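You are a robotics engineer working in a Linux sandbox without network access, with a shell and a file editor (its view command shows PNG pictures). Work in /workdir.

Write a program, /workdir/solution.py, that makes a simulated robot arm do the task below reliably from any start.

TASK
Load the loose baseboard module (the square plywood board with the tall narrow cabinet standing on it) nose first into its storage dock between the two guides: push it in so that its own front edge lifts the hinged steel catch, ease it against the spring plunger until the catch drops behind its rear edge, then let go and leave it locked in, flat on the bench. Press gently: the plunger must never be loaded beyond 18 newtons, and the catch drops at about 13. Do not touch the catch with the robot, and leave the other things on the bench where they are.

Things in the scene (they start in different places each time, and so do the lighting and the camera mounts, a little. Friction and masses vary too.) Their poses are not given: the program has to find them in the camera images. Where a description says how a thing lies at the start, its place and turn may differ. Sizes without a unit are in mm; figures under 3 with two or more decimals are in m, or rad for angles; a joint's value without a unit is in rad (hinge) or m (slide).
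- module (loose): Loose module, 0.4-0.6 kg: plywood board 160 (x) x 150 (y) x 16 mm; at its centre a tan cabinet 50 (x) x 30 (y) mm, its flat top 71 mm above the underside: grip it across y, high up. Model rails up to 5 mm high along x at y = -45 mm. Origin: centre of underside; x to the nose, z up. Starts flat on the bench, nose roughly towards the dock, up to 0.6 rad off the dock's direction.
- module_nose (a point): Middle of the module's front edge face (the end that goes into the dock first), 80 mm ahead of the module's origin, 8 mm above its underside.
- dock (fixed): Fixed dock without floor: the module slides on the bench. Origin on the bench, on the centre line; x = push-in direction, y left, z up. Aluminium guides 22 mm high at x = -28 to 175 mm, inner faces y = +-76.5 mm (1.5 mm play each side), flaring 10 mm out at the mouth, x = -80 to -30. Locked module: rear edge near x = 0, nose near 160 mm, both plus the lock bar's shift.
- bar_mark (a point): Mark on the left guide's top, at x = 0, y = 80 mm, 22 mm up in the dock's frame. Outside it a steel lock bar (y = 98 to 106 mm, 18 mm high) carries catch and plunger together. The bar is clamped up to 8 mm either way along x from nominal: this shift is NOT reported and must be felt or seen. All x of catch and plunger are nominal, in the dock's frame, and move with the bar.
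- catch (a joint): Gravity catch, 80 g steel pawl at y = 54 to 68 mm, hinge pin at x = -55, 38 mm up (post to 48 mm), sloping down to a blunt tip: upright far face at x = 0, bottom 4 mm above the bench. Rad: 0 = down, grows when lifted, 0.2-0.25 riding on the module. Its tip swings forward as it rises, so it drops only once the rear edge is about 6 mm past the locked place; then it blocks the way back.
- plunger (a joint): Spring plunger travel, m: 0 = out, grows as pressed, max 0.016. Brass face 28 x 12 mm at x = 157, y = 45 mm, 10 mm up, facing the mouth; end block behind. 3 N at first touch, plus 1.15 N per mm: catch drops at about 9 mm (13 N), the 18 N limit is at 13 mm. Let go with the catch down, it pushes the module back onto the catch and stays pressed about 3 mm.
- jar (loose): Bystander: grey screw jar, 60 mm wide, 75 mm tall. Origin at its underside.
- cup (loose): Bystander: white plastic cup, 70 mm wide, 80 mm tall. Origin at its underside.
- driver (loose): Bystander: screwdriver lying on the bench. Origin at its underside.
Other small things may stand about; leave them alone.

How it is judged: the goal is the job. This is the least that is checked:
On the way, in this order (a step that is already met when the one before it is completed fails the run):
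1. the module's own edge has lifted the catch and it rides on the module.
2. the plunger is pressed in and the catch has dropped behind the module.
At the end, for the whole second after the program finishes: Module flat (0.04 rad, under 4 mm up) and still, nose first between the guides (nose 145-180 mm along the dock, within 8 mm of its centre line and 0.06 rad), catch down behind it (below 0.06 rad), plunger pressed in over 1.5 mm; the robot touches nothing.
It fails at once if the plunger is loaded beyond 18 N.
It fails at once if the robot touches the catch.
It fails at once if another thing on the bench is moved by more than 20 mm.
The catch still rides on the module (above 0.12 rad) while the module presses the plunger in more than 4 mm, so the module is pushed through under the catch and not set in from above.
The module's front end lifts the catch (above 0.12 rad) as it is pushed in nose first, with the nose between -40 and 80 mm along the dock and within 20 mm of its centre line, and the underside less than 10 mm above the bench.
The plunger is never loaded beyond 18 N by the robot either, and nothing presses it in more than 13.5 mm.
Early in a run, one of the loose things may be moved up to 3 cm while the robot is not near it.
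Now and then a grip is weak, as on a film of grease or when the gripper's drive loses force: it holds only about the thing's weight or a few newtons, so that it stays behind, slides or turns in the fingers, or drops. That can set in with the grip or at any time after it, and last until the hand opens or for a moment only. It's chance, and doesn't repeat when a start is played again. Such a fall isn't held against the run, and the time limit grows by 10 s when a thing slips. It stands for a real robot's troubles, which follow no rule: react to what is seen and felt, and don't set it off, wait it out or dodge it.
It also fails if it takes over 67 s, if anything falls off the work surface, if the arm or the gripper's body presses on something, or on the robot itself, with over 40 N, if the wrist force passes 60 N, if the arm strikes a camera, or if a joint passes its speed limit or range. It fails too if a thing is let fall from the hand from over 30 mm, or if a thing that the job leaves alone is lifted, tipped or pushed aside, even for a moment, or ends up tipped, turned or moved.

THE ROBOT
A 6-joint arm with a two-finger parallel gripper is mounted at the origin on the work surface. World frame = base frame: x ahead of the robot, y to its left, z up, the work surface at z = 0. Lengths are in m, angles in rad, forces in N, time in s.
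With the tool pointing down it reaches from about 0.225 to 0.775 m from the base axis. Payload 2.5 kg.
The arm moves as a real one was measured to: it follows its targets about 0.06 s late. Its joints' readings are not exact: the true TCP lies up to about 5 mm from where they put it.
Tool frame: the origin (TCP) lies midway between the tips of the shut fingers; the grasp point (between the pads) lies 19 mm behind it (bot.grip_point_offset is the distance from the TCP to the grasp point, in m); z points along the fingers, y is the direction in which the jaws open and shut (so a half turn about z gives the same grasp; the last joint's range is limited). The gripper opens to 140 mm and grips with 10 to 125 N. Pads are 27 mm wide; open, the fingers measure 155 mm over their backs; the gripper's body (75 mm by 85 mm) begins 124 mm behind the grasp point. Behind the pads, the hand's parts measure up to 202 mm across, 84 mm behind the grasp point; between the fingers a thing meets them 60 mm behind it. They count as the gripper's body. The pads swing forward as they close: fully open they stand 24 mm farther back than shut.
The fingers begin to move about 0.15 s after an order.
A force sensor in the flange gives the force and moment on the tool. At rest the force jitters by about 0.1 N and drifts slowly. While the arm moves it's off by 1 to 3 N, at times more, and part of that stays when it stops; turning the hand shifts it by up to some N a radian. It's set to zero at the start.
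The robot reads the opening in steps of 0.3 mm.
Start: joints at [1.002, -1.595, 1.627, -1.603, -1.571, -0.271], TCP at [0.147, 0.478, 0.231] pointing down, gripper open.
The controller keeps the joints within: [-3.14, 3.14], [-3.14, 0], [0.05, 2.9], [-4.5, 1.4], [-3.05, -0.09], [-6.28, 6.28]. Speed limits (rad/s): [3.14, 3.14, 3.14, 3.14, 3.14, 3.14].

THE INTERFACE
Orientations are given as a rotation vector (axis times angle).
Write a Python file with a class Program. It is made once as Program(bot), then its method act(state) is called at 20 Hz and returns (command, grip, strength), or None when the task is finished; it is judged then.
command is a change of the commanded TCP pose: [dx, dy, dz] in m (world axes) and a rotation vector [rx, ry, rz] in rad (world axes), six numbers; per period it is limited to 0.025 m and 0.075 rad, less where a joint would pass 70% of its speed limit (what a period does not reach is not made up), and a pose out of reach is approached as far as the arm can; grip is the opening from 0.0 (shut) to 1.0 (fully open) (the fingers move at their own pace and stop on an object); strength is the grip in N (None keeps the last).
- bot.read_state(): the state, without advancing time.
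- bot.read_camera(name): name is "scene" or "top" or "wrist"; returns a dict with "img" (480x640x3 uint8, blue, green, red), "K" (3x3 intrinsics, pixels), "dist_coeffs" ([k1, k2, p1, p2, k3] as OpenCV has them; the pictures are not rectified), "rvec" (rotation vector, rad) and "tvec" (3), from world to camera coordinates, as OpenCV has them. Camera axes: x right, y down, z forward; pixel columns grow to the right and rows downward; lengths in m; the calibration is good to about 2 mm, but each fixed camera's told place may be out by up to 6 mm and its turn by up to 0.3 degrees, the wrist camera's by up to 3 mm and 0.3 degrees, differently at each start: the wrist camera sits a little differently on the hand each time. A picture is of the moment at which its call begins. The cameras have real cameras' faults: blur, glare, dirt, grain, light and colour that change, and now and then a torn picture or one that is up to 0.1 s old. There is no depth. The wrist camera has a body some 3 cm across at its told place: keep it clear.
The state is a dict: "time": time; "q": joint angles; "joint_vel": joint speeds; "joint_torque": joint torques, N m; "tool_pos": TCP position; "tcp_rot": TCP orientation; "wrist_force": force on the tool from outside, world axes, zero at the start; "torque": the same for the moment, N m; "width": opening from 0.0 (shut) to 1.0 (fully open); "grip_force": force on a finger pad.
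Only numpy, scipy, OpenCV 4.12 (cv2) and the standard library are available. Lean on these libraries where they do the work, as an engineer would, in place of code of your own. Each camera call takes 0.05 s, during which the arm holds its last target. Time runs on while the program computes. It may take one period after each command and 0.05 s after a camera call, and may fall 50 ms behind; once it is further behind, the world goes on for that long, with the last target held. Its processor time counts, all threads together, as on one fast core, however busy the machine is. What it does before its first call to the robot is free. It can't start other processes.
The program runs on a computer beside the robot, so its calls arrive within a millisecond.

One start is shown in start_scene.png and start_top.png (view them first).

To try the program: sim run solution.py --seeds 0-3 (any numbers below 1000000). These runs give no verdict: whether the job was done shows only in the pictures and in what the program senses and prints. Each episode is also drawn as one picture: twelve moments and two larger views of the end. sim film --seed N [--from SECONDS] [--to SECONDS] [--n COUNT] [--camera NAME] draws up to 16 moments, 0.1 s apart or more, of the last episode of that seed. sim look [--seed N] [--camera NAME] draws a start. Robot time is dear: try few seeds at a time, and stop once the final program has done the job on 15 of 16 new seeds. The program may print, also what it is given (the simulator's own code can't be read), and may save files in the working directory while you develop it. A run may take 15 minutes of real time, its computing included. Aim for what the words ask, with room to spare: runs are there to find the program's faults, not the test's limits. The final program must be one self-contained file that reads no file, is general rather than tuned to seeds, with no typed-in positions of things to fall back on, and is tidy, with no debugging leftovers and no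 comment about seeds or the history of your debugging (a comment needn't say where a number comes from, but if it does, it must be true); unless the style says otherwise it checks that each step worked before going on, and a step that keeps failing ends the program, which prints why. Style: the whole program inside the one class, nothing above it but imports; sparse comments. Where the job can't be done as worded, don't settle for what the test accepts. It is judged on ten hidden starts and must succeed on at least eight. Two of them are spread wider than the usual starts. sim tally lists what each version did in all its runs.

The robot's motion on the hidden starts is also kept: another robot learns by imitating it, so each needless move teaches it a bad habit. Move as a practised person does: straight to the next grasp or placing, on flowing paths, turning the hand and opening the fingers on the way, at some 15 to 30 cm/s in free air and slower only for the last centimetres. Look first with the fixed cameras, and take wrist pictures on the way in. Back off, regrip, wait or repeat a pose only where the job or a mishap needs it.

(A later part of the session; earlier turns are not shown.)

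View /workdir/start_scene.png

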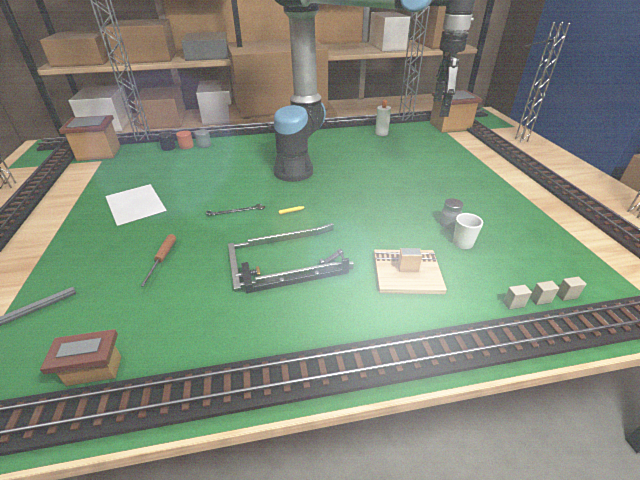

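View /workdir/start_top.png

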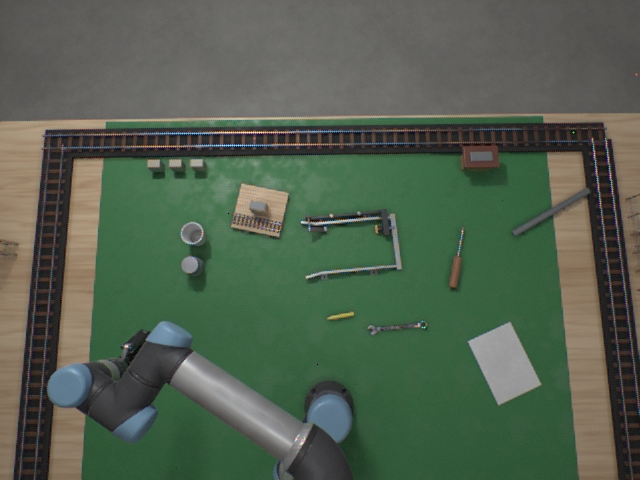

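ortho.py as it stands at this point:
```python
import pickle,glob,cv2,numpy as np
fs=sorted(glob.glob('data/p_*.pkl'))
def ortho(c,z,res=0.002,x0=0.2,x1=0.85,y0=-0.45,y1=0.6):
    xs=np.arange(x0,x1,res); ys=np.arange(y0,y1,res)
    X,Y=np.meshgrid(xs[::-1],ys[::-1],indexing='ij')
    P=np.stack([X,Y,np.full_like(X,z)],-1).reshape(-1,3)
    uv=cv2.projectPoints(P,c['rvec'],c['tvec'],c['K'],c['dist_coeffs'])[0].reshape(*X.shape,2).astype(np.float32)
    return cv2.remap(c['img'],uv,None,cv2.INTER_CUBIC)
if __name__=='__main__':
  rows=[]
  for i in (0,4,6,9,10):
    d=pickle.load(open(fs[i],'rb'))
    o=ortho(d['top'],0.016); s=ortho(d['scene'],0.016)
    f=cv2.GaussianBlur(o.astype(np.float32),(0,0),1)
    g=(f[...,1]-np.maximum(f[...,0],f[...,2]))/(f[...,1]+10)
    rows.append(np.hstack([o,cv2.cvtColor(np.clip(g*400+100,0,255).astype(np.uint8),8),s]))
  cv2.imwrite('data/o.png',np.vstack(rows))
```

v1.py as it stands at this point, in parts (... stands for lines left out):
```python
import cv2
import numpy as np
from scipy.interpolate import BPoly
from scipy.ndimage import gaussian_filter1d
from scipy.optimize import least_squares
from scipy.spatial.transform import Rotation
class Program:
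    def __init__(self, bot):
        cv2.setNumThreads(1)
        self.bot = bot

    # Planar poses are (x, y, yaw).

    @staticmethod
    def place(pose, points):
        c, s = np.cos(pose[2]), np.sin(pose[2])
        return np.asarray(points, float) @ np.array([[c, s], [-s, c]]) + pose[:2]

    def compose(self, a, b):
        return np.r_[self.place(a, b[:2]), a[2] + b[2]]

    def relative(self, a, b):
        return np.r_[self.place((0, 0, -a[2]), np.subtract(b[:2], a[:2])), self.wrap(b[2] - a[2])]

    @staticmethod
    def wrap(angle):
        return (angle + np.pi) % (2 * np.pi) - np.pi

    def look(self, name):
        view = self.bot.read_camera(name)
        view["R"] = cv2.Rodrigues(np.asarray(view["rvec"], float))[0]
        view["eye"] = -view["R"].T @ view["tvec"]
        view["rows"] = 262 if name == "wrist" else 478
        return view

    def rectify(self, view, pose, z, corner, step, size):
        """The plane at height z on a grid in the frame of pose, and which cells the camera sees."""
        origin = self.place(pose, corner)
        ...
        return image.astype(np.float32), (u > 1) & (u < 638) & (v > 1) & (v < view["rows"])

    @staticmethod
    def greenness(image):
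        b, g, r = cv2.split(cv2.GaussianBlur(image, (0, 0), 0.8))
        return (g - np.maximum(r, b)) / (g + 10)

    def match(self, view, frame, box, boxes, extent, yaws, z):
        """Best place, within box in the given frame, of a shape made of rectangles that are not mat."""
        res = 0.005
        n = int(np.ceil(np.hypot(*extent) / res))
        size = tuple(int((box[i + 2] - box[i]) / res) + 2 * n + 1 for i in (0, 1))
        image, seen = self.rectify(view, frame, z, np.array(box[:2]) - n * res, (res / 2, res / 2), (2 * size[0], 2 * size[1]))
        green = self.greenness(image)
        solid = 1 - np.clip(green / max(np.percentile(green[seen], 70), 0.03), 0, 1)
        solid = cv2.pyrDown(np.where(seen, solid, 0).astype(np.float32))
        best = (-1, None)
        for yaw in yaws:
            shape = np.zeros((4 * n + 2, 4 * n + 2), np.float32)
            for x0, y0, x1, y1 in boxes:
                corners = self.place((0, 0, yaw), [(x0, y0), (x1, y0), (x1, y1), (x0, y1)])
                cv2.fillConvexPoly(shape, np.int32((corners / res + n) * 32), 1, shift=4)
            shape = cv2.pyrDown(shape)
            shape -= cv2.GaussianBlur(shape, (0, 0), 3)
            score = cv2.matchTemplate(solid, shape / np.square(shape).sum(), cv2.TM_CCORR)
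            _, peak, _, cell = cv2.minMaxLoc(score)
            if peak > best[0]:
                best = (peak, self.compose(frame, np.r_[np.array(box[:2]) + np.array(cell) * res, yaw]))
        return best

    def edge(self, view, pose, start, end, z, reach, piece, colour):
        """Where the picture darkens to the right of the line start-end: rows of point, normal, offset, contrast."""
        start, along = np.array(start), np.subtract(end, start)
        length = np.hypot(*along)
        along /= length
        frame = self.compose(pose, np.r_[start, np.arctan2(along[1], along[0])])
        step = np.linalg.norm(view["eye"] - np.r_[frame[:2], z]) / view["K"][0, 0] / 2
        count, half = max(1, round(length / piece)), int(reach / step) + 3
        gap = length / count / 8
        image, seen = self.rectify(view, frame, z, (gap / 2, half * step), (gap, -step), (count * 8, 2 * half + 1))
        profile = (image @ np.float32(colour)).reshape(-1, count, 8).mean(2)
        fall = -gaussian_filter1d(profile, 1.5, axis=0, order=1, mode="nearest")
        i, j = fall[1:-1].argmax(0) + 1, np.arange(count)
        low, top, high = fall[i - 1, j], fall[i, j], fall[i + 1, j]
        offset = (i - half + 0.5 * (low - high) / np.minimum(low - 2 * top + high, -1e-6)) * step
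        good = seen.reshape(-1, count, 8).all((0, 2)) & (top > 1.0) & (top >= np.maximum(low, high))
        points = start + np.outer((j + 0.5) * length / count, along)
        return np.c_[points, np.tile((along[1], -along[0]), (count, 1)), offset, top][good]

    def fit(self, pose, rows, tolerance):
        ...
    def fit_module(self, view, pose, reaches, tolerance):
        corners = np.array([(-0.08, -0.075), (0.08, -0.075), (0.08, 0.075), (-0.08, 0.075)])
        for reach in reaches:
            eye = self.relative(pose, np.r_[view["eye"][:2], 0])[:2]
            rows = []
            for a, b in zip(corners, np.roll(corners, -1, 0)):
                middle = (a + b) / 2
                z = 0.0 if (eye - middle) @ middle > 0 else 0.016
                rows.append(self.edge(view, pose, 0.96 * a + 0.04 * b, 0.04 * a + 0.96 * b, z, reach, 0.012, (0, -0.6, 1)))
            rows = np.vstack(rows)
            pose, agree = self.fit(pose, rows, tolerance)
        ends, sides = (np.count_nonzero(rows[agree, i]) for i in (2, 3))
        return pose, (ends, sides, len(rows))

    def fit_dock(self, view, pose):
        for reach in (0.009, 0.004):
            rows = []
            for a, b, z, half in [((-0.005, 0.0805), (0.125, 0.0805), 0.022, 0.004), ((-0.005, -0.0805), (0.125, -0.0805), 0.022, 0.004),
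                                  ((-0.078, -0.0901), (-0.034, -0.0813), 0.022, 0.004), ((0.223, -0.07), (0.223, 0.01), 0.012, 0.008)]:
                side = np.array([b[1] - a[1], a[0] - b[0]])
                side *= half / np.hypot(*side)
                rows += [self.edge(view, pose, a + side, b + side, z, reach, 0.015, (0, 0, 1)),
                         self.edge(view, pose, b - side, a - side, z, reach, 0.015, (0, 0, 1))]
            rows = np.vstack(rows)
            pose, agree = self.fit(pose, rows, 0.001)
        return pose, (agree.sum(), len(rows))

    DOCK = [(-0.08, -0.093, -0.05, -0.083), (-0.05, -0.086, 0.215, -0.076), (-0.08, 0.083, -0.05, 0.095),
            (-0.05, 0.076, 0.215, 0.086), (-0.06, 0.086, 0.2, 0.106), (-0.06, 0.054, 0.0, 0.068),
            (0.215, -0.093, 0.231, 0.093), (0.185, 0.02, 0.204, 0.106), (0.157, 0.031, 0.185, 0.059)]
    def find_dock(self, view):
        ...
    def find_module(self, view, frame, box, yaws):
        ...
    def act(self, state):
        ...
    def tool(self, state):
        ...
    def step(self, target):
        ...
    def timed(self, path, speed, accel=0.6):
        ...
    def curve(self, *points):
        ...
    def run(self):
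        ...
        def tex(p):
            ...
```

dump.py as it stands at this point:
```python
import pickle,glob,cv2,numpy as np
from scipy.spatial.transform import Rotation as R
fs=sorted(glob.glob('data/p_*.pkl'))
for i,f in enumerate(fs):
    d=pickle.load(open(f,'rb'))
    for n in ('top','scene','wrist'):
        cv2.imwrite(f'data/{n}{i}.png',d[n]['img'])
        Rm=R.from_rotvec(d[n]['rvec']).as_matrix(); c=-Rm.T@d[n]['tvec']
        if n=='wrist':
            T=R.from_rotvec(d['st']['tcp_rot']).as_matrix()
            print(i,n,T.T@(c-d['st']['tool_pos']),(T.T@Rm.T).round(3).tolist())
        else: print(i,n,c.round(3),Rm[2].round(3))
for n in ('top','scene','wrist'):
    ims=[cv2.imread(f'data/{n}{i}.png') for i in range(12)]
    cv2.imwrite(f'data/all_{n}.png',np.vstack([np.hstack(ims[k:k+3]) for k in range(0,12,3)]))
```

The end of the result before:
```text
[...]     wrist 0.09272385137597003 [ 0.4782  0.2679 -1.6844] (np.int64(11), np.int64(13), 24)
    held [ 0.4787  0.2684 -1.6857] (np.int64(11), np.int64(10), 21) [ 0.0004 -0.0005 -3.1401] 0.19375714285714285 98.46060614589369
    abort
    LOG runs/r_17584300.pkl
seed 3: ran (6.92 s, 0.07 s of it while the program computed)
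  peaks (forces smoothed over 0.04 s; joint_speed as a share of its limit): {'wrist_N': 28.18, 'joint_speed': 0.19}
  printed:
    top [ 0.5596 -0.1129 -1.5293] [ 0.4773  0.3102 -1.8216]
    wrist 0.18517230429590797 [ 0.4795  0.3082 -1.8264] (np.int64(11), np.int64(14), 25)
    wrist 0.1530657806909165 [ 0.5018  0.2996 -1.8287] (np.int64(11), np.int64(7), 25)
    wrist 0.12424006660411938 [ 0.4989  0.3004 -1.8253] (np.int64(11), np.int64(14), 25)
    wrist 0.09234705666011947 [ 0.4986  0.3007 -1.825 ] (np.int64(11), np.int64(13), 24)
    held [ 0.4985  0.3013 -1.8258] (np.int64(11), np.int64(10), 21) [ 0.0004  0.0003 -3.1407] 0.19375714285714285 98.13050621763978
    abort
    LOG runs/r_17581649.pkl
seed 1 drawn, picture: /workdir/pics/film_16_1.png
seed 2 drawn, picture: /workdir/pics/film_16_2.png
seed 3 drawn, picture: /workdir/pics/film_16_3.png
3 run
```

```bash
cd /workdir; cat > show.py <<'E'
import pickle,sys,cv2,numpy as np
np.set_printoptions(precision=2,suppress=True,linewidth=200,floatmode='fixed',sign=' ')
from v1 import Program
P=Program(None)
def load(f):
    fh=open(f,'rb'); x=pickle.load(fh)
    if isinstance(x[0],list): return x
    L=[];Pi=[]
    while True:
        (L if x[0]=='s' else Pi).append(x[1])
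        try: x=pickle.load(fh)
        except Exception: return L,Pi
def table(L,t0=0,t1=99):
  for i,(s,c,g,d,h) in enumerate(L):
    if d is None or h is None or not t0<=s['time']<=t1: continue
    t=P.tool(s); r=P.relative(d,t[:3]-(0,0,np.pi)); rc=P.relative(d,c[:3]-(0,0,np.pi))
    f=np.r_[P.place((0,0,-d[2]),s['wrist_force'][:2]),s['wrist_force'][2]]; m=np.r_[P.place((0,0,-d[2]),s['torque'][:2]),s['torque'][2]]
    print(i,'%.2f'%s['time'],np.r_[r,t[3]]*1000,'cmd',np.r_[rc,c[3]]*1000,'F',f,'M',m,'%.3f %.0f'%(s['width'],s['grip_force']))
def sheet(ims,n=3,out='data/o.png'):
    ims=list(ims)
    while len(ims)%n: ims.append(ims[0]*0)
    cv2.imwrite(out,np.vstack([np.hstack(ims[k:k+n]) for k in range(0,len(ims),n)]))
if __name__=='__main__':
    L,Pi=load(sys.argv[1]); table(L,*map(float,sys.argv[2:4]))
    ims=[]
    for p in Pi[2:14]:
        im=p[2]['img'].copy(); cv2.putText(im,'%d %.2f'%(p[1],p[3]['time']),(5,20),0,.7,(0,0,255),2); ims.append(im)
    sheet(ims)
E
python3 show.py runs/r_17584300.pkl | tail -25;  python3 show.py runs/r_17581649.pkl
```

View /workdir/data/o.png

View /workdir/pics/film_16_3.png

```text
69 4.12 [-224.11 -133.53   46.44   40.64] cmd [-221.18 -116.76   40.99   41.00] F [-0.32 -4.79 -4.29] M [-0.77  0.20  0.01] 0.194 98
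70 4.17 [-222.93 -127.52   44.78   40.56] cmd [-219.74 -106.88   37.63   41.00] F [-0.07 -4.75 -4.61] M [-0.46  0.02 -0.01] 0.194 98
71 4.22 [-221.41 -118.45   41.74   40.65] cmd [-218.38  -96.98   34.27   41.00] F [-0.52 -0.37 -4.76] M [-0.10 -0.05  0.00] 0.194 98
72 4.28 [-219.91 -108.56   38.27   40.69] cmd [-217.00  -87.09   30.91   41.00] F [-0.31  0.71 -3.71] M [ 0.01 -0.06 -0.01] 0.194 98
73 4.33 [-218.49  -98.59   34.77   40.66] cmd [-215.54  -77.21   27.56   41.00] F [ 0.21  1.84 -5.54] M [-0.00 -0.03 -0.00] 0.194 98
74 4.38 [-217.07  -88.68   31.34   40.60] cmd [-213.92  -67.35   24.21   41.00] F [ 0.44 -0.95 -4.73] M [ 0.02 -0.03 -0.01] 0.194 98
75 4.47 [-215.02  -76.07   26.67   40.44] cmd [-212.08  -57.54   20.87   41.00] F [-1.88 -4.95 -4.14] M [-0.90  0.20  0.01] 0.194 98
76 4.53 [-214.00  -68.96   24.75   40.40] cmd [-209.92  -47.79   17.56   41.00] F [-0.16 -3.45 -3.99] M [-0.33  0.06  0.01] 0.194 98
77 4.58 [-212.28  -59.29   21.59   40.56] cmd [-207.32  -38.15   14.29   41.00] F [-1.37 -0.24 -4.34] M [ 0.01  0.02  0.02] 0.194 98
78 4.62 [-210.12  -49.43   18.17   40.60] cmd [-204.11  -28.69   11.08   41.00] F [ 1.16 -0.34 -4.16] M [ 0.04  0.03 -0.02] 0.194 98
79 4.67 [-207.54  -39.74   14.86   40.55] cmd [-200.03  -19.58    7.98   41.00] F [-0.08  0.41 -3.45] M [ 0.04  0.05 -0.01] 0.194 98
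80 4.72 [-204.37  -30.27   11.66   40.52] cmd [-194.64  -11.18    5.13   41.00] F [-0.86  1.26 -4.72] M [ 0.03  0.09  0.02] 0.194 98
81 4.83 [-198.99  -18.63    7.16   40.32] cmd [-187.57   -4.50    2.86   41.00] F [-4.20 -3.68 -5.46] M [-0.74  0.60  0.02] 0.194 98
82 4.88 [-195.08  -12.83    5.98   40.33] cmd [-179.90   -1.12    1.71   41.00] F [-1.58  0.86 -4.71] M [-0.09  0.39  0.01] 0.194 98
83 4.92 [-188.50   -6.21    3.84   40.53] cmd [-173.02   -0.51    1.51   41.00] F [ 0.14  1.09 -5.39] M [ 0.47  0.11 -0.01] 0.194 98
84 4.97 [-180.94   -2.16    2.15   40.46] cmd [-167.09   -0.51    1.51   41.00] F [ 1.01  1.70 -6.69] M [ 0.48 -0.16 -0.00] 0.194 98
85 5.03 [-173.81   -0.91    1.37   40.32] cmd [-161.87   -0.51    1.51   41.00] F [ 0.92  1.13 -6.27] M [ 0.19 -0.22 -0.00] 0.194 98
86 5.08 [-167.68   -0.76    1.20   40.32] cmd [-157.38   -0.51    1.51   40.88] F [ 0.37  0.84 -5.59] M [ 0.04 -0.17  0.01] 0.194 98
87 5.17 [-160.94   -0.82    0.94   40.40] cmd [-153.49   -0.51    1.51   40.66] F [-1.88 -0.02 -5.13] M [-0.04  0.41 -0.00] 0.194 98
88 5.22 [-157.81   -0.85    1.49   40.37] cmd [-150.17   -0.51    1.51   40.47] F [-0.15  0.14 -5.30] M [ 0.02  0.03  0.01] 0.194 98
89 5.28 [-153.98   -0.87    1.52   40.18] cmd [-147.13   -0.51    1.51   40.30] F [ 0.02  0.48 -4.72] M [ 0.01 -0.13 -0.00] 0.194 98
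90 5.33 [-150.52   -0.88    1.44   39.98] cmd [-144.13   -0.51    1.51   40.13] F [ 0.11  0.57 -5.00] M [ 0.02 -0.10 -0.01] 0.194 98
91 5.38 [-147.39   -0.88    1.43   39.80] cmd [-141.14   -0.51    1.51   39.96] F [-0.98 -0.96 -5.20] M [ 0.02 -0.06  0.00] 0.194 98
92 5.42 [-145.20   -0.97    2.11   39.73] cmd [-138.14   -0.51    1.51   39.80] F [-13.36  -2.77  -1.50] M [-0.66  4.32  0.72] 0.194 99
93 5.53 [-143.74   -1.20    4.15   39.96] cmd [-138.14   -0.51    1.51   39.80] F [-23.44  -5.61   0.40] M [-1.34  8.06  1.30] 0.194 99
62 3.67 [-426.07  -66.08 -292.25   36.39] cmd [-425.41  -66.06 -292.15   36.40] F [ 0.70 -2.44  5.04] M [-0.87 -0.09  0.03] 0.194 98
63 3.77 [-426.03  -66.08 -292.19   36.43] cmd [-423.42  -65.85 -291.21   37.37] F [-1.23 -0.68  1.20] M [-0.39  0.51  0.01] 0.194 98
64 3.82 [-425.49  -66.17 -291.76   36.54] cmd [-419.98  -65.23 -288.49   38.65] F [-1.45  0.64 -5.77] M [ 0.03  0.28 -0.00] 0.194 98
65 3.87 [-423.46  -66.29 -290.60   36.91] cmd [-415.10  -64.12 -283.59   40.08] F [-1.40 -1.36 -7.88] M [-0.12  0.19 -0.02] 0.194 98
66 3.92 [-420.20  -65.81 -287.89   37.94] cmd [-408.76  -62.48 -276.36   41.00] F [-2.20  0.11 -6.56] M [-0.10  0.24  0.00] 0.194 98
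67 3.97 [-415.55  -64.72 -283.10   39.25] cmd [-400.93  -60.31 -266.73   41.00] F [-1.68 -0.65 -5.93] M [-0.09  0.25  0.00] 0.194 98
68 4.07 [-407.62  -62.48 -275.18   40.56] cmd [-391.82  -57.65 -254.98   41.00] F [-3.65 -1.59 -6.00] M [-0.26  0.97 -0.00] 0.194 98
69 4.12 [-401.70  -60.99 -266.40   40.51] cmd [-382.41  -54.82 -242.49   41.00] F [-1.38 -0.20 -6.63] M [-0.17  0.43 -0.01] 0.194 98
70 4.17 [-393.07  -58.47 -255.35   40.50] cmd [-373.02  -51.95 -229.81   41.00] F [-1.06  0.41 -7.13] M [-0.04  0.09 -0.01] 0.194 98
71 4.22 [-383.69  -55.66 -243.42   40.48] cmd [-363.64  -49.05 -217.02   41.00] F [ 0.51  2.14 -6.57] M [-0.01 -0.03 -0.00] 0.194 98
72 4.27 [-374.20  -52.76 -231.07   40.47] cmd [-354.27  -46.14 -204.16   41.00] F [ 0.23  1.44 -7.58] M [-0.01 -0.05  0.01] 0.194 98
73 4.32 [-364.79  -49.77 -218.43   40.53] cmd [-344.90  -43.23 -191.28   41.00] F [ 0.20  0.23 -6.84] M [ 0.01 -0.04  0.00] 0.194 98
74 4.42 [-352.70  -46.10 -203.42   40.46] cmd [-335.54  -40.31 -178.41   41.00] F [-5.69 -2.08 -6.36] M [-0.32  1.09 -0.01] 0.194 98
75 4.47 [-345.93  -44.00 -191.92   40.48] cmd [-326.16  -37.41 -165.56   41.00] F [-1.92 -0.36 -5.76] M [-0.11  0.28 -0.00] 0.194 98
76 4.52 [-336.83  -41.16 -179.40   40.48] cmd [-316.79  -34.51 -152.78   41.00] F [-1.03 -0.91 -7.20] M [-0.02 -0.00  0.02] 0.194 98
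77 4.57 [-327.40  -38.22 -166.85   40.48] cmd [-307.40  -31.63 -140.06   41.00] F [-0.85 -0.48 -6.20] M [-0.00 -0.05 -0.00] 0.194 98
78 4.62 [-317.97  -35.31 -154.21   40.47] cmd [-298.00  -28.78 -127.45   41.00] F [-0.49 -0.20 -7.32] M [-0.01 -0.04  0.01] 0.194 98
79 4.67 [-308.56  -32.42 -141.57   40.47] cmd [-288.60  -25.95 -114.96   41.00] F [ 0.10  0.25 -6.56] M [-0.01 -0.04  0.01] 0.194 98
80 4.77 [-296.46  -28.75 -126.79   40.45] cmd [-279.17  -23.16 -102.63   41.00] F [-5.50 -3.09 -7.05] M [-0.31  1.10 -0.01] 0.194 98
81 4.82 [-289.68  -26.74 -115.58   40.46] cmd [-269.74  -20.41  -90.47   41.00] F [-2.96 -1.70 -7.01] M [-0.12  0.30  0.01] 0.194 98
82 4.87 [-280.54  -24.00 -103.60   40.48] cmd [-260.28  -17.71  -78.53   41.00] F [-1.89 -0.50 -7.63] M [-0.01 -0.02 -0.01] 0.194 98
83 4.92 [-271.03  -21.20  -91.72   40.48] cmd [-250.79  -15.06  -66.84   41.00] F [-0.09 -0.47 -7.98] M [ 0.01 -0.06  0.00] 0.194 98
84 4.97 [-261.52  -18.49  -79.91   40.47] cmd [-241.28  -12.49  -55.47   41.00] F [-0.38 -1.20 -7.67] M [-0.00 -0.03  0.01] 0.194 98
85 5.02 [-252.01  -15.84  -68.28   40.47] cmd [-231.74  -10.00  -44.48   41.00] F [ 0.09  0.88 -7.54] M [ 0.01 -0.06  0.01] 0.194 98
86 5.12 [-239.74  -12.51  -54.98   40.45] cmd [-222.15   -7.62  -33.98   41.00] F [-4.51 -0.73 -6.74] M [-0.25  1.12 -0.01] 0.194 98
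87 5.17 [-232.90  -10.78  -45.04   40.43] cmd [-212.52   -5.39  -24.10   41.00] F [-1.62 -0.23 -7.80] M [-0.10  0.30  0.00] 0.194 98
88 5.22 [-223.58   -8.40  -34.85   40.48] cmd [-202.83   -3.34  -15.06   41.00] F [ 1.35 -0.49 -7.03] M [ 0.02 -0.01 -0.01] 0.194 98
89 5.27 [-213.89   -6.11  -25.19   40.49] cmd [-193.06   -1.57   -7.24   41.00] F [ 0.37  0.67 -7.97] M [ 0.02 -0.04  0.01] 0.194 98
90 5.32 [-204.14   -4.04  -16.28   40.48] cmd [-183.99   -0.32   -1.73   41.00] F [ 1.56  0.89 -5.75] M [ 0.04 -0.04 -0.01] 0.194 98
91 5.37 [-194.44   -2.26   -8.64   40.47] cmd [-176.33    0.23    0.73   41.00] F [ 0.46  1.22 -5.71] M [ 0.08 -0.16 -0.00] 0.194 98
92 5.47 [-182.70   -0.61   -2.52   40.43] cmd [-170.03    0.26    0.85   41.00] F [-4.34 -0.77 -6.84] M [-0.04  0.83  0.00] 0.194 98
93 5.52 [-177.38   -0.33    0.14   40.43] cmd [-164.42    0.26    0.85   41.00] F [-0.74 -0.26 -7.67] M [ 0.05 -0.00  0.00] 0.194 98
94 5.57 [-171.03   -0.18    0.74   40.44] cmd [-159.57    0.26    0.85   40.97] F [ 0.30  0.59 -5.94] M [ 0.01 -0.18  0.01] 0.194 98
95 5.62 [-166.00   -0.21    1.32   40.40] cmd [-159.57    0.26    0.85   40.97] F [-18.31  -1.62  -3.09] M [-0.45  6.63  1.07] 0.194 99
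```

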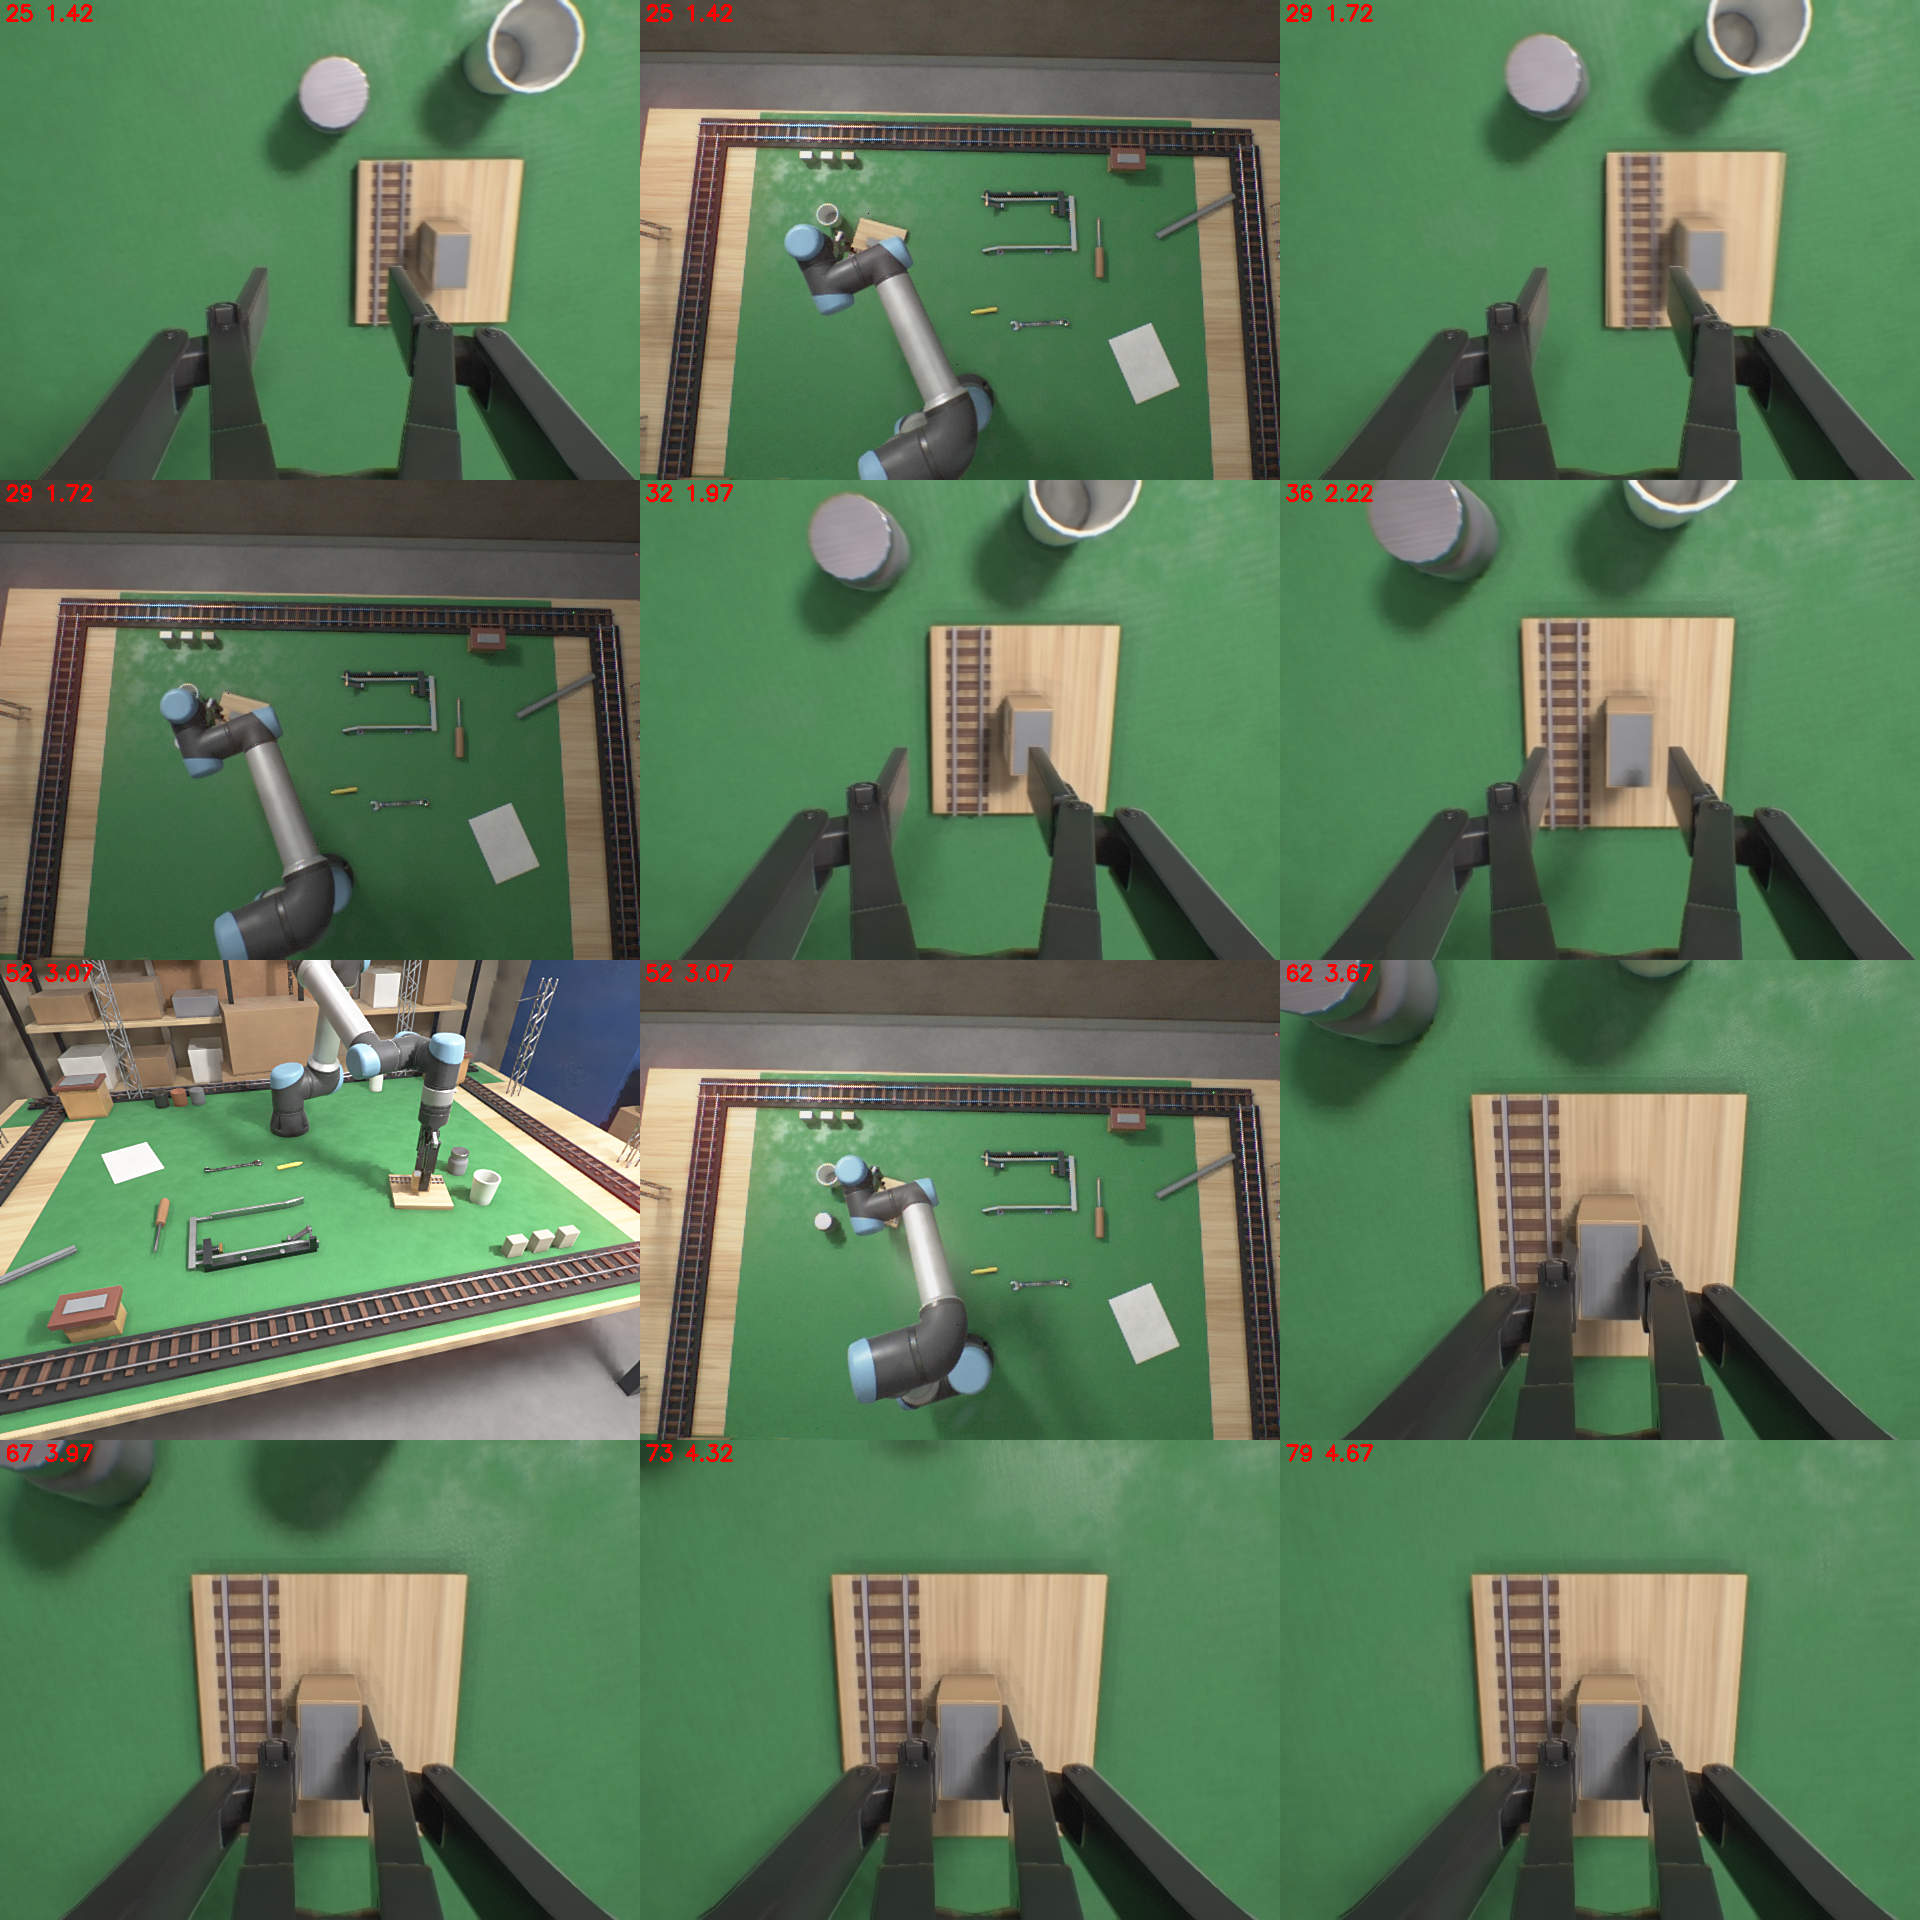

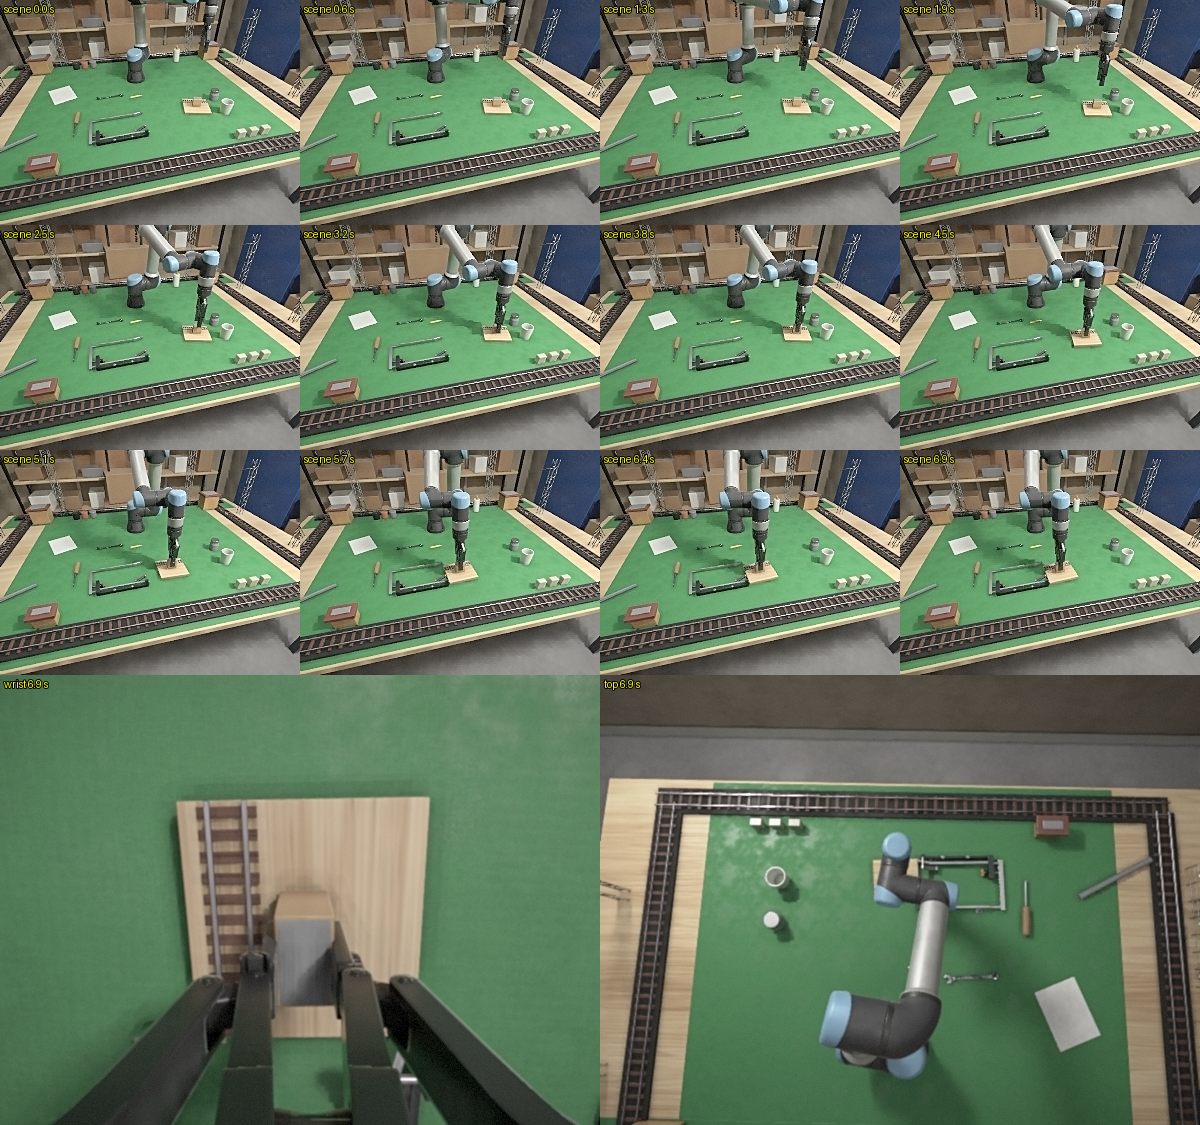

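```bash
cd /workdir; python3 - <<'E'
s=open('v1.py').read()
s=s.replace("profile = (image @ np.float32(colour)).reshape(-1, count, 8).mean(2)","profile = colour(image.reshape(-1, count, 8, 3).mean(2))")
s=s.replace("(0, -0.6, 1)","self.wood").replace("(0, 0, 1))","self.bright)")
s=s.replace("    def match(self","""    @staticmethod
    def wood(bgr):
        return 400 * (bgr[..., 2] - bgr[..., 1]) / (bgr[..., 2] + bgr[..., 1] + 30)

    @staticmethod
    def bright(bgr):
        return bgr[..., 2]

    def match(self""")
open('v1.py','w').write(s)
E
cat > t2.py <<'E'
from show import *
import glob
np.set_printoptions(precision=4)
class B:
    def read_camera(s,n): return dict(s.d[n])
P.bot=b=B()
feats={'ratio':P.wood,'diff':lambda c:2*(c[...,2]-c[...,1]),'r.8':lambda c:c[...,2]-.8*c[...,1]}
for name,ft in feats.items():
  P.wood=ft; print(name)
  for i,f in enumerate(sorted(glob.glob('data/p_*.pkl'))):
    b.d=pickle.load(open(f,'rb')); r=[]
    t=P.look('top'); d,_,_=P.find_dock(t); m,_,q=P.find_module(t,d,(-0.6,-0.3,-0.12,0.3),np.arange(-.75,.8,.075) if i else [.88])
    s=P.look('scene'); ds,qd=P.fit_dock(s,P.fit_dock(s,d)[0]); ms,sc,qs=P.find_module(s,m,(-.03,-.03,.03,.03),[0])
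    print(i,(ms-m)*1000,((ms-ds)-(m-d))*1000,np.array(q),np.array(qs),np.array(qd))
  for f in ('runs/r_17584300.pkl','runs/r_17581649.pkl'):
    L,Pi=load(f); t=Pi[0][2]; S=[p[2] for p in Pi if p[0]=='scene']; W=[p[2] for p in Pi if p[0]=='wrist']
    d,_,_=P.find_dock(t); m,_,q=P.find_module(t,d,(-0.6,-0.3,-0.12,0.3),np.arange(-.75,.8,.075))
    a=[P.find_module(s,m,(-.05,-.05,.05,.05),[0]) for s in S]; print(m,a[0][0],(a[1][0]-a[0][0])*1000,[np.array(x[2]) for x in a])
    for w in W[:5]: x=P.find_module(w,m,(-.05,-.05,.05,.05),[0]); print('   ',(x[0]-m)*1000,round(x[1],2),np.array(x[2]))
E
python3 t2.py
```

```text
ratio
0 [-20.0153   0.7799 -11.7206] [ -5.8359   2.0874 -16.1055] [ 10  14  46] [  9  14  44] [ 47  52]
1 [  9.0094 -11.7658   4.5187] [-2.7375 -1.7681  3.5726] [ 10   9  46] [ 22  18  42] [ 50  52]
2 [ -2.2623   1.6994 -11.1411] [-4.9151 -4.4322  1.5591] [ 11  12  46] [ 21  20  46] [ 51  52]
3 [-8.3783  2.3280 19.1330] [-2.5610 -1.4521 17.8194] [  6   9  46] [ 11  18  46] [ 51  52]
4 [-9.0726  5.2382 32.3995] [-10.1562   8.4951  12.3490] [ 12  15  46] [ 11  13  44] [ 28  45]
5 [-3.5122 -3.2971  0.4545] [-4.2145 -0.3131 -4.2312] [ 11  12  46] [ 13  19  45] [ 50  52]
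6 [ 2.5586  0.9546  1.2631] [-2.8182 -1.8788  1.1194] [ 12  11  46] [ 22  20  43] [ 29  52]
7 [ -2.1250   4.4250 -25.1306] [  0.5506   0.0819 -25.9444] [ 13  10  46] [ 20  20  46] [ 52  52]
8 [  8.9840  -3.0036 -20.9261] [ -2.0555  -7.4679 -17.2501] [  9  10  46] [ 22  19  46] [ 31  52]
9 [-13.5118   3.8760  -2.4525] [-5.1522  2.1339 -4.4472] [ 11  12  46] [ 13  20  46] [ 49  52]
10 [ 3.9010 -2.4197  5.0622] [-2.0551  2.9312  2.5419] [ 14  12  46] [ 19  21  45] [ 27  52]
11 [ 0.0729  3.2818 -1.0577] [-4.7951 -1.8756  0.3770] [ 11  10  46] [ 20  22  46] [ 50  52]
[ 0.4678  0.2653 -1.6969] [ 0.4594  0.2676 -1.6777] [14.5408 10.1955 -2.7575] [array([ 11,  18,  46]), array([ 12,  20,  45])]
    [ 13.6742   2.5633  10.3699] 0.59 [ 11   6  23]
    [ 13.1790   2.7736  10.2426] 0.64 [ 11   6  23]
    [ 11.9996   3.2743   9.0227] 0.69 [ 11   7  25]
    [ 10.5765   3.7472  11.5792] 0.88 [ 11  14  25]
    [ 10.9302   3.9718   9.1351] 0.68 [ 11  10  21]
[ 0.4796  0.3102 -1.8170] [ 0.4773  0.3119 -1.8282] [21.2768 -7.8876  4.5618] [array([ 21,  20,  46]), array([ 22,  20,  46])]
    [ 1.6308 -1.2634 -8.2179] 0.99 [ 11   7  25]
    [ 23.4320  -9.7494 -10.0981] 0.95 [ 11   7  25]
    [20.9049 -9.1110 -7.1994] 0.98 [ 11   7  25]
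    [20.2341 -8.8830 -7.0707] 0.95 [ 11   7  25]
    [18.4078 -8.0027 -8.5180] 0.84 [ 11  10  21]
diff
0 [-21.5914   3.7587  12.4340] [-7.4120  5.0662  8.0491] [  6  15  46] [  9  14  45] [ 47  52]
1 [ 10.1142 -12.4474  -7.5524] [-1.6327 -2.4498 -8.4985] [ 10  13  46] [ 22  20  42] [ 50  52]
2 [-1.2589  1.9342 -7.9139] [-3.9116 -4.1974  4.7863] [ 12  12  46] [ 21  20  46] [ 51  52]
3 [-8.5051  0.7801 27.3572] [-2.6879 -3.0000 26.0436] [  9  12  46] [ 19  19  46] [ 51  52]
4 [-7.4457  3.8613 -0.3653] [ -8.5294   7.1181 -20.4159] [ 16  19  46] [ 12  19  45] [ 28  45]
5 [-3.7814 -3.3841 -4.5340] [-4.4837 -0.4001 -9.2197] [ 13  17  46] [ 14  20  45] [ 50  52]
6 [ 2.0805  2.0558  2.8556] [-3.2963 -0.7776  2.7119] [ 14  10  46] [ 22  20  44] [ 29  52]
7 [-3.6986  6.2161 37.0646] [-1.0230  1.8731 36.2507] [ 15  17  46] [ 20  20  46] [ 52  52]
8 [ 10.1316  -1.2083 -14.2146] [ -0.9078  -5.6726 -10.5386] [  9  13  46] [ 22  19  46] [ 31  52]
9 [-13.1327   3.0824   1.7183] [-4.7730  1.3403 -0.2765] [  7  12  46] [ 19  21  46] [ 49  52]
10 [ 3.7529 -3.3246  4.5710] [-2.2032  2.0263  2.0507] [ 17  16  46] [ 19  21  44] [ 27  52]
11 [ 0.9717  4.8445  7.1719] [-3.8962 -0.3129  8.6065] [  9  17  46] [ 22  23  46] [ 50  52]
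[ 0.4682  0.2676 -1.7013] [ 0.4597  0.2684 -1.6740] [14.7180 10.1885 -2.6396] [array([ 19,  19,  46]), array([ 20,  19,  46])]
    [12.9455 -0.1254 17.7505] 0.59 [ 11   6  23]
    [ 12.4398   0.1745  17.2634] 0.64 [ 11   6  23]
    [ 11.1512   0.6573  14.9089] 0.68 [ 11  14  25]
    [ 10.1052   1.1382  16.6395] 0.87 [ 11  14  25]
    [ 10.5540   1.4058  14.6861] 0.68 [ 11  10  21]
[ 0.4789  0.3100 -1.8202] [ 0.4776  0.3119 -1.8282] [21.1112 -7.7126  3.8783] [array([ 21,  20,  46]), array([ 22,  17,  46])]
    [ 1.2631 -1.3507 -5.3971] 0.99 [ 11  14  25]
    [23.6500 -9.8975 -8.0929] 0.95 [ 11   7  25]
    [20.9487 -9.2224 -5.0200] 0.96 [ 11   7  25]
    [20.3784 -8.9754 -3.9740] 0.94 [ 11   8  25]
    [19.6111 -8.2417 -4.8935] 0.83 [ 11  10  21]
r.8
0 [-20.5552   2.7749   0.1144] [-6.3759  4.0823 -4.2706] [ 11  24  46] [  9  24  44] [ 47  52]
1 [  9.0579 -12.1963  -8.8238] [-2.6890 -2.1987 -9.7699] [ 16  18  46] [ 20  15  41] [ 50  52]
2 [ 0.6153  2.3087 -3.9336] [-2.0375 -3.8228  8.7666] [ 20  19  46] [ 22  20  46] [ 51  52]
3 [-9.5449  2.0475  6.8304] [-3.7276 -1.7326  5.5168] [ 13  17  46] [ 22  19  46] [ 51  52]
4 [-7.5468  4.5084  9.7620] [ -8.6304   7.7653 -10.2886] [ 22  23  46] [ 14  20  45] [ 28  45]
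5 [-4.9089 -2.9449  5.6562] [-5.6112  0.0390  0.9704] [ 20  24  46] [ 15  18  45] [ 50  52]
6 [ 1.2447  2.3794  3.7622] [-4.1322 -0.4540  3.6185] [ 21  18  46] [ 22  20  43] [ 29  52]
7 [-4.2007  5.7358 20.1200] [-1.5251  1.3928 19.3061] [ 19  18  46] [ 20  20  46] [ 52  52]
8 [ 9.2832 -0.9519 -7.2002] [-1.7562 -5.4162 -3.5242] [ 14  20  46] [ 22  19  46] [ 31  52]
9 [-14.1160   3.2092   1.6937] [-5.7563  1.4671 -0.3011] [  9  13  46] [ 20  13  46] [ 49  52]
10 [ 3.0082 -3.7751  0.4006] [-2.9480  1.5758 -2.1197] [ 21  24  46] [ 19  21  44] [ 27  52]
11 [ 0.2505  4.6705  7.5448] [-4.6175 -0.4869  8.9795] [ 14  24  46] [ 20  24  46] [ 50  52]
[ 0.4694  0.2669 -1.6814] [ 0.4599  0.2690 -1.6746] [14.7378 10.4206 -3.7129] [array([ 22,  19,  46]), array([ 21,  20,  45])]
    [10.9518 -0.1126 -1.3210] 0.58 [ 11  11  22]
    [ 9.9930  0.1610 -1.3168] 0.64 [ 11  12  23]
    [ 9.4091  0.5787 -3.1844] 0.69 [ 11  13  24]
    [ 8.8196  1.1022 -2.5720] 0.87 [ 11  13  24]
    [ 9.3305  1.5550 -4.3953] 0.68 [ 11  10  21]
[ 0.4772  0.3101 -1.8230] [ 0.4778  0.3124 -1.8269] [21.0729 -7.9533  1.8086] [array([ 22,  20,  46]), array([ 22,  16,  44])]
    [ 2.4818 -1.8286 -3.5347] 0.98 [ 11  14  25]
    [ 24.8359 -10.4003  -5.4783] 0.96 [ 11   7  25]
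    [21.7012 -9.5510 -2.5089] 0.97 [ 11  14  25]
    [21.3934 -9.2919 -1.7615] 0.93 [ 11  13  24]
    [21.3293 -8.6997 -2.6650] 0.81 [ 11  10  21]
```

```bash
cd /workdir; cat > t3.py <<'E'
from show import *
L,Pi=load('runs/r_17581649.pkl'); p=[p for p in Pi if p[0]=='wrist'][4]; v=p[2]
m=np.array([0.4985,0.3013,-1.8258]); v['rows']=480
im,_=P.rectify(v,m,.018,(-.1,.1),(.0002,-.0002),(1000,1000)); im=im.astype(np.uint8)
for k in range(0,1000,50): im[k,::5]=(0,0,255); im[::5,k]=(0,0,255); cv2.putText(im,str(100-k//5),(0,k),0,.4,(255,0,0)); cv2.putText(im,str(k//5-100),(k,12),0,.4,(255,0,0))
cv2.imwrite('data/o.png',im)
E
python3 t3.py
```

View /workdir/data/o.png

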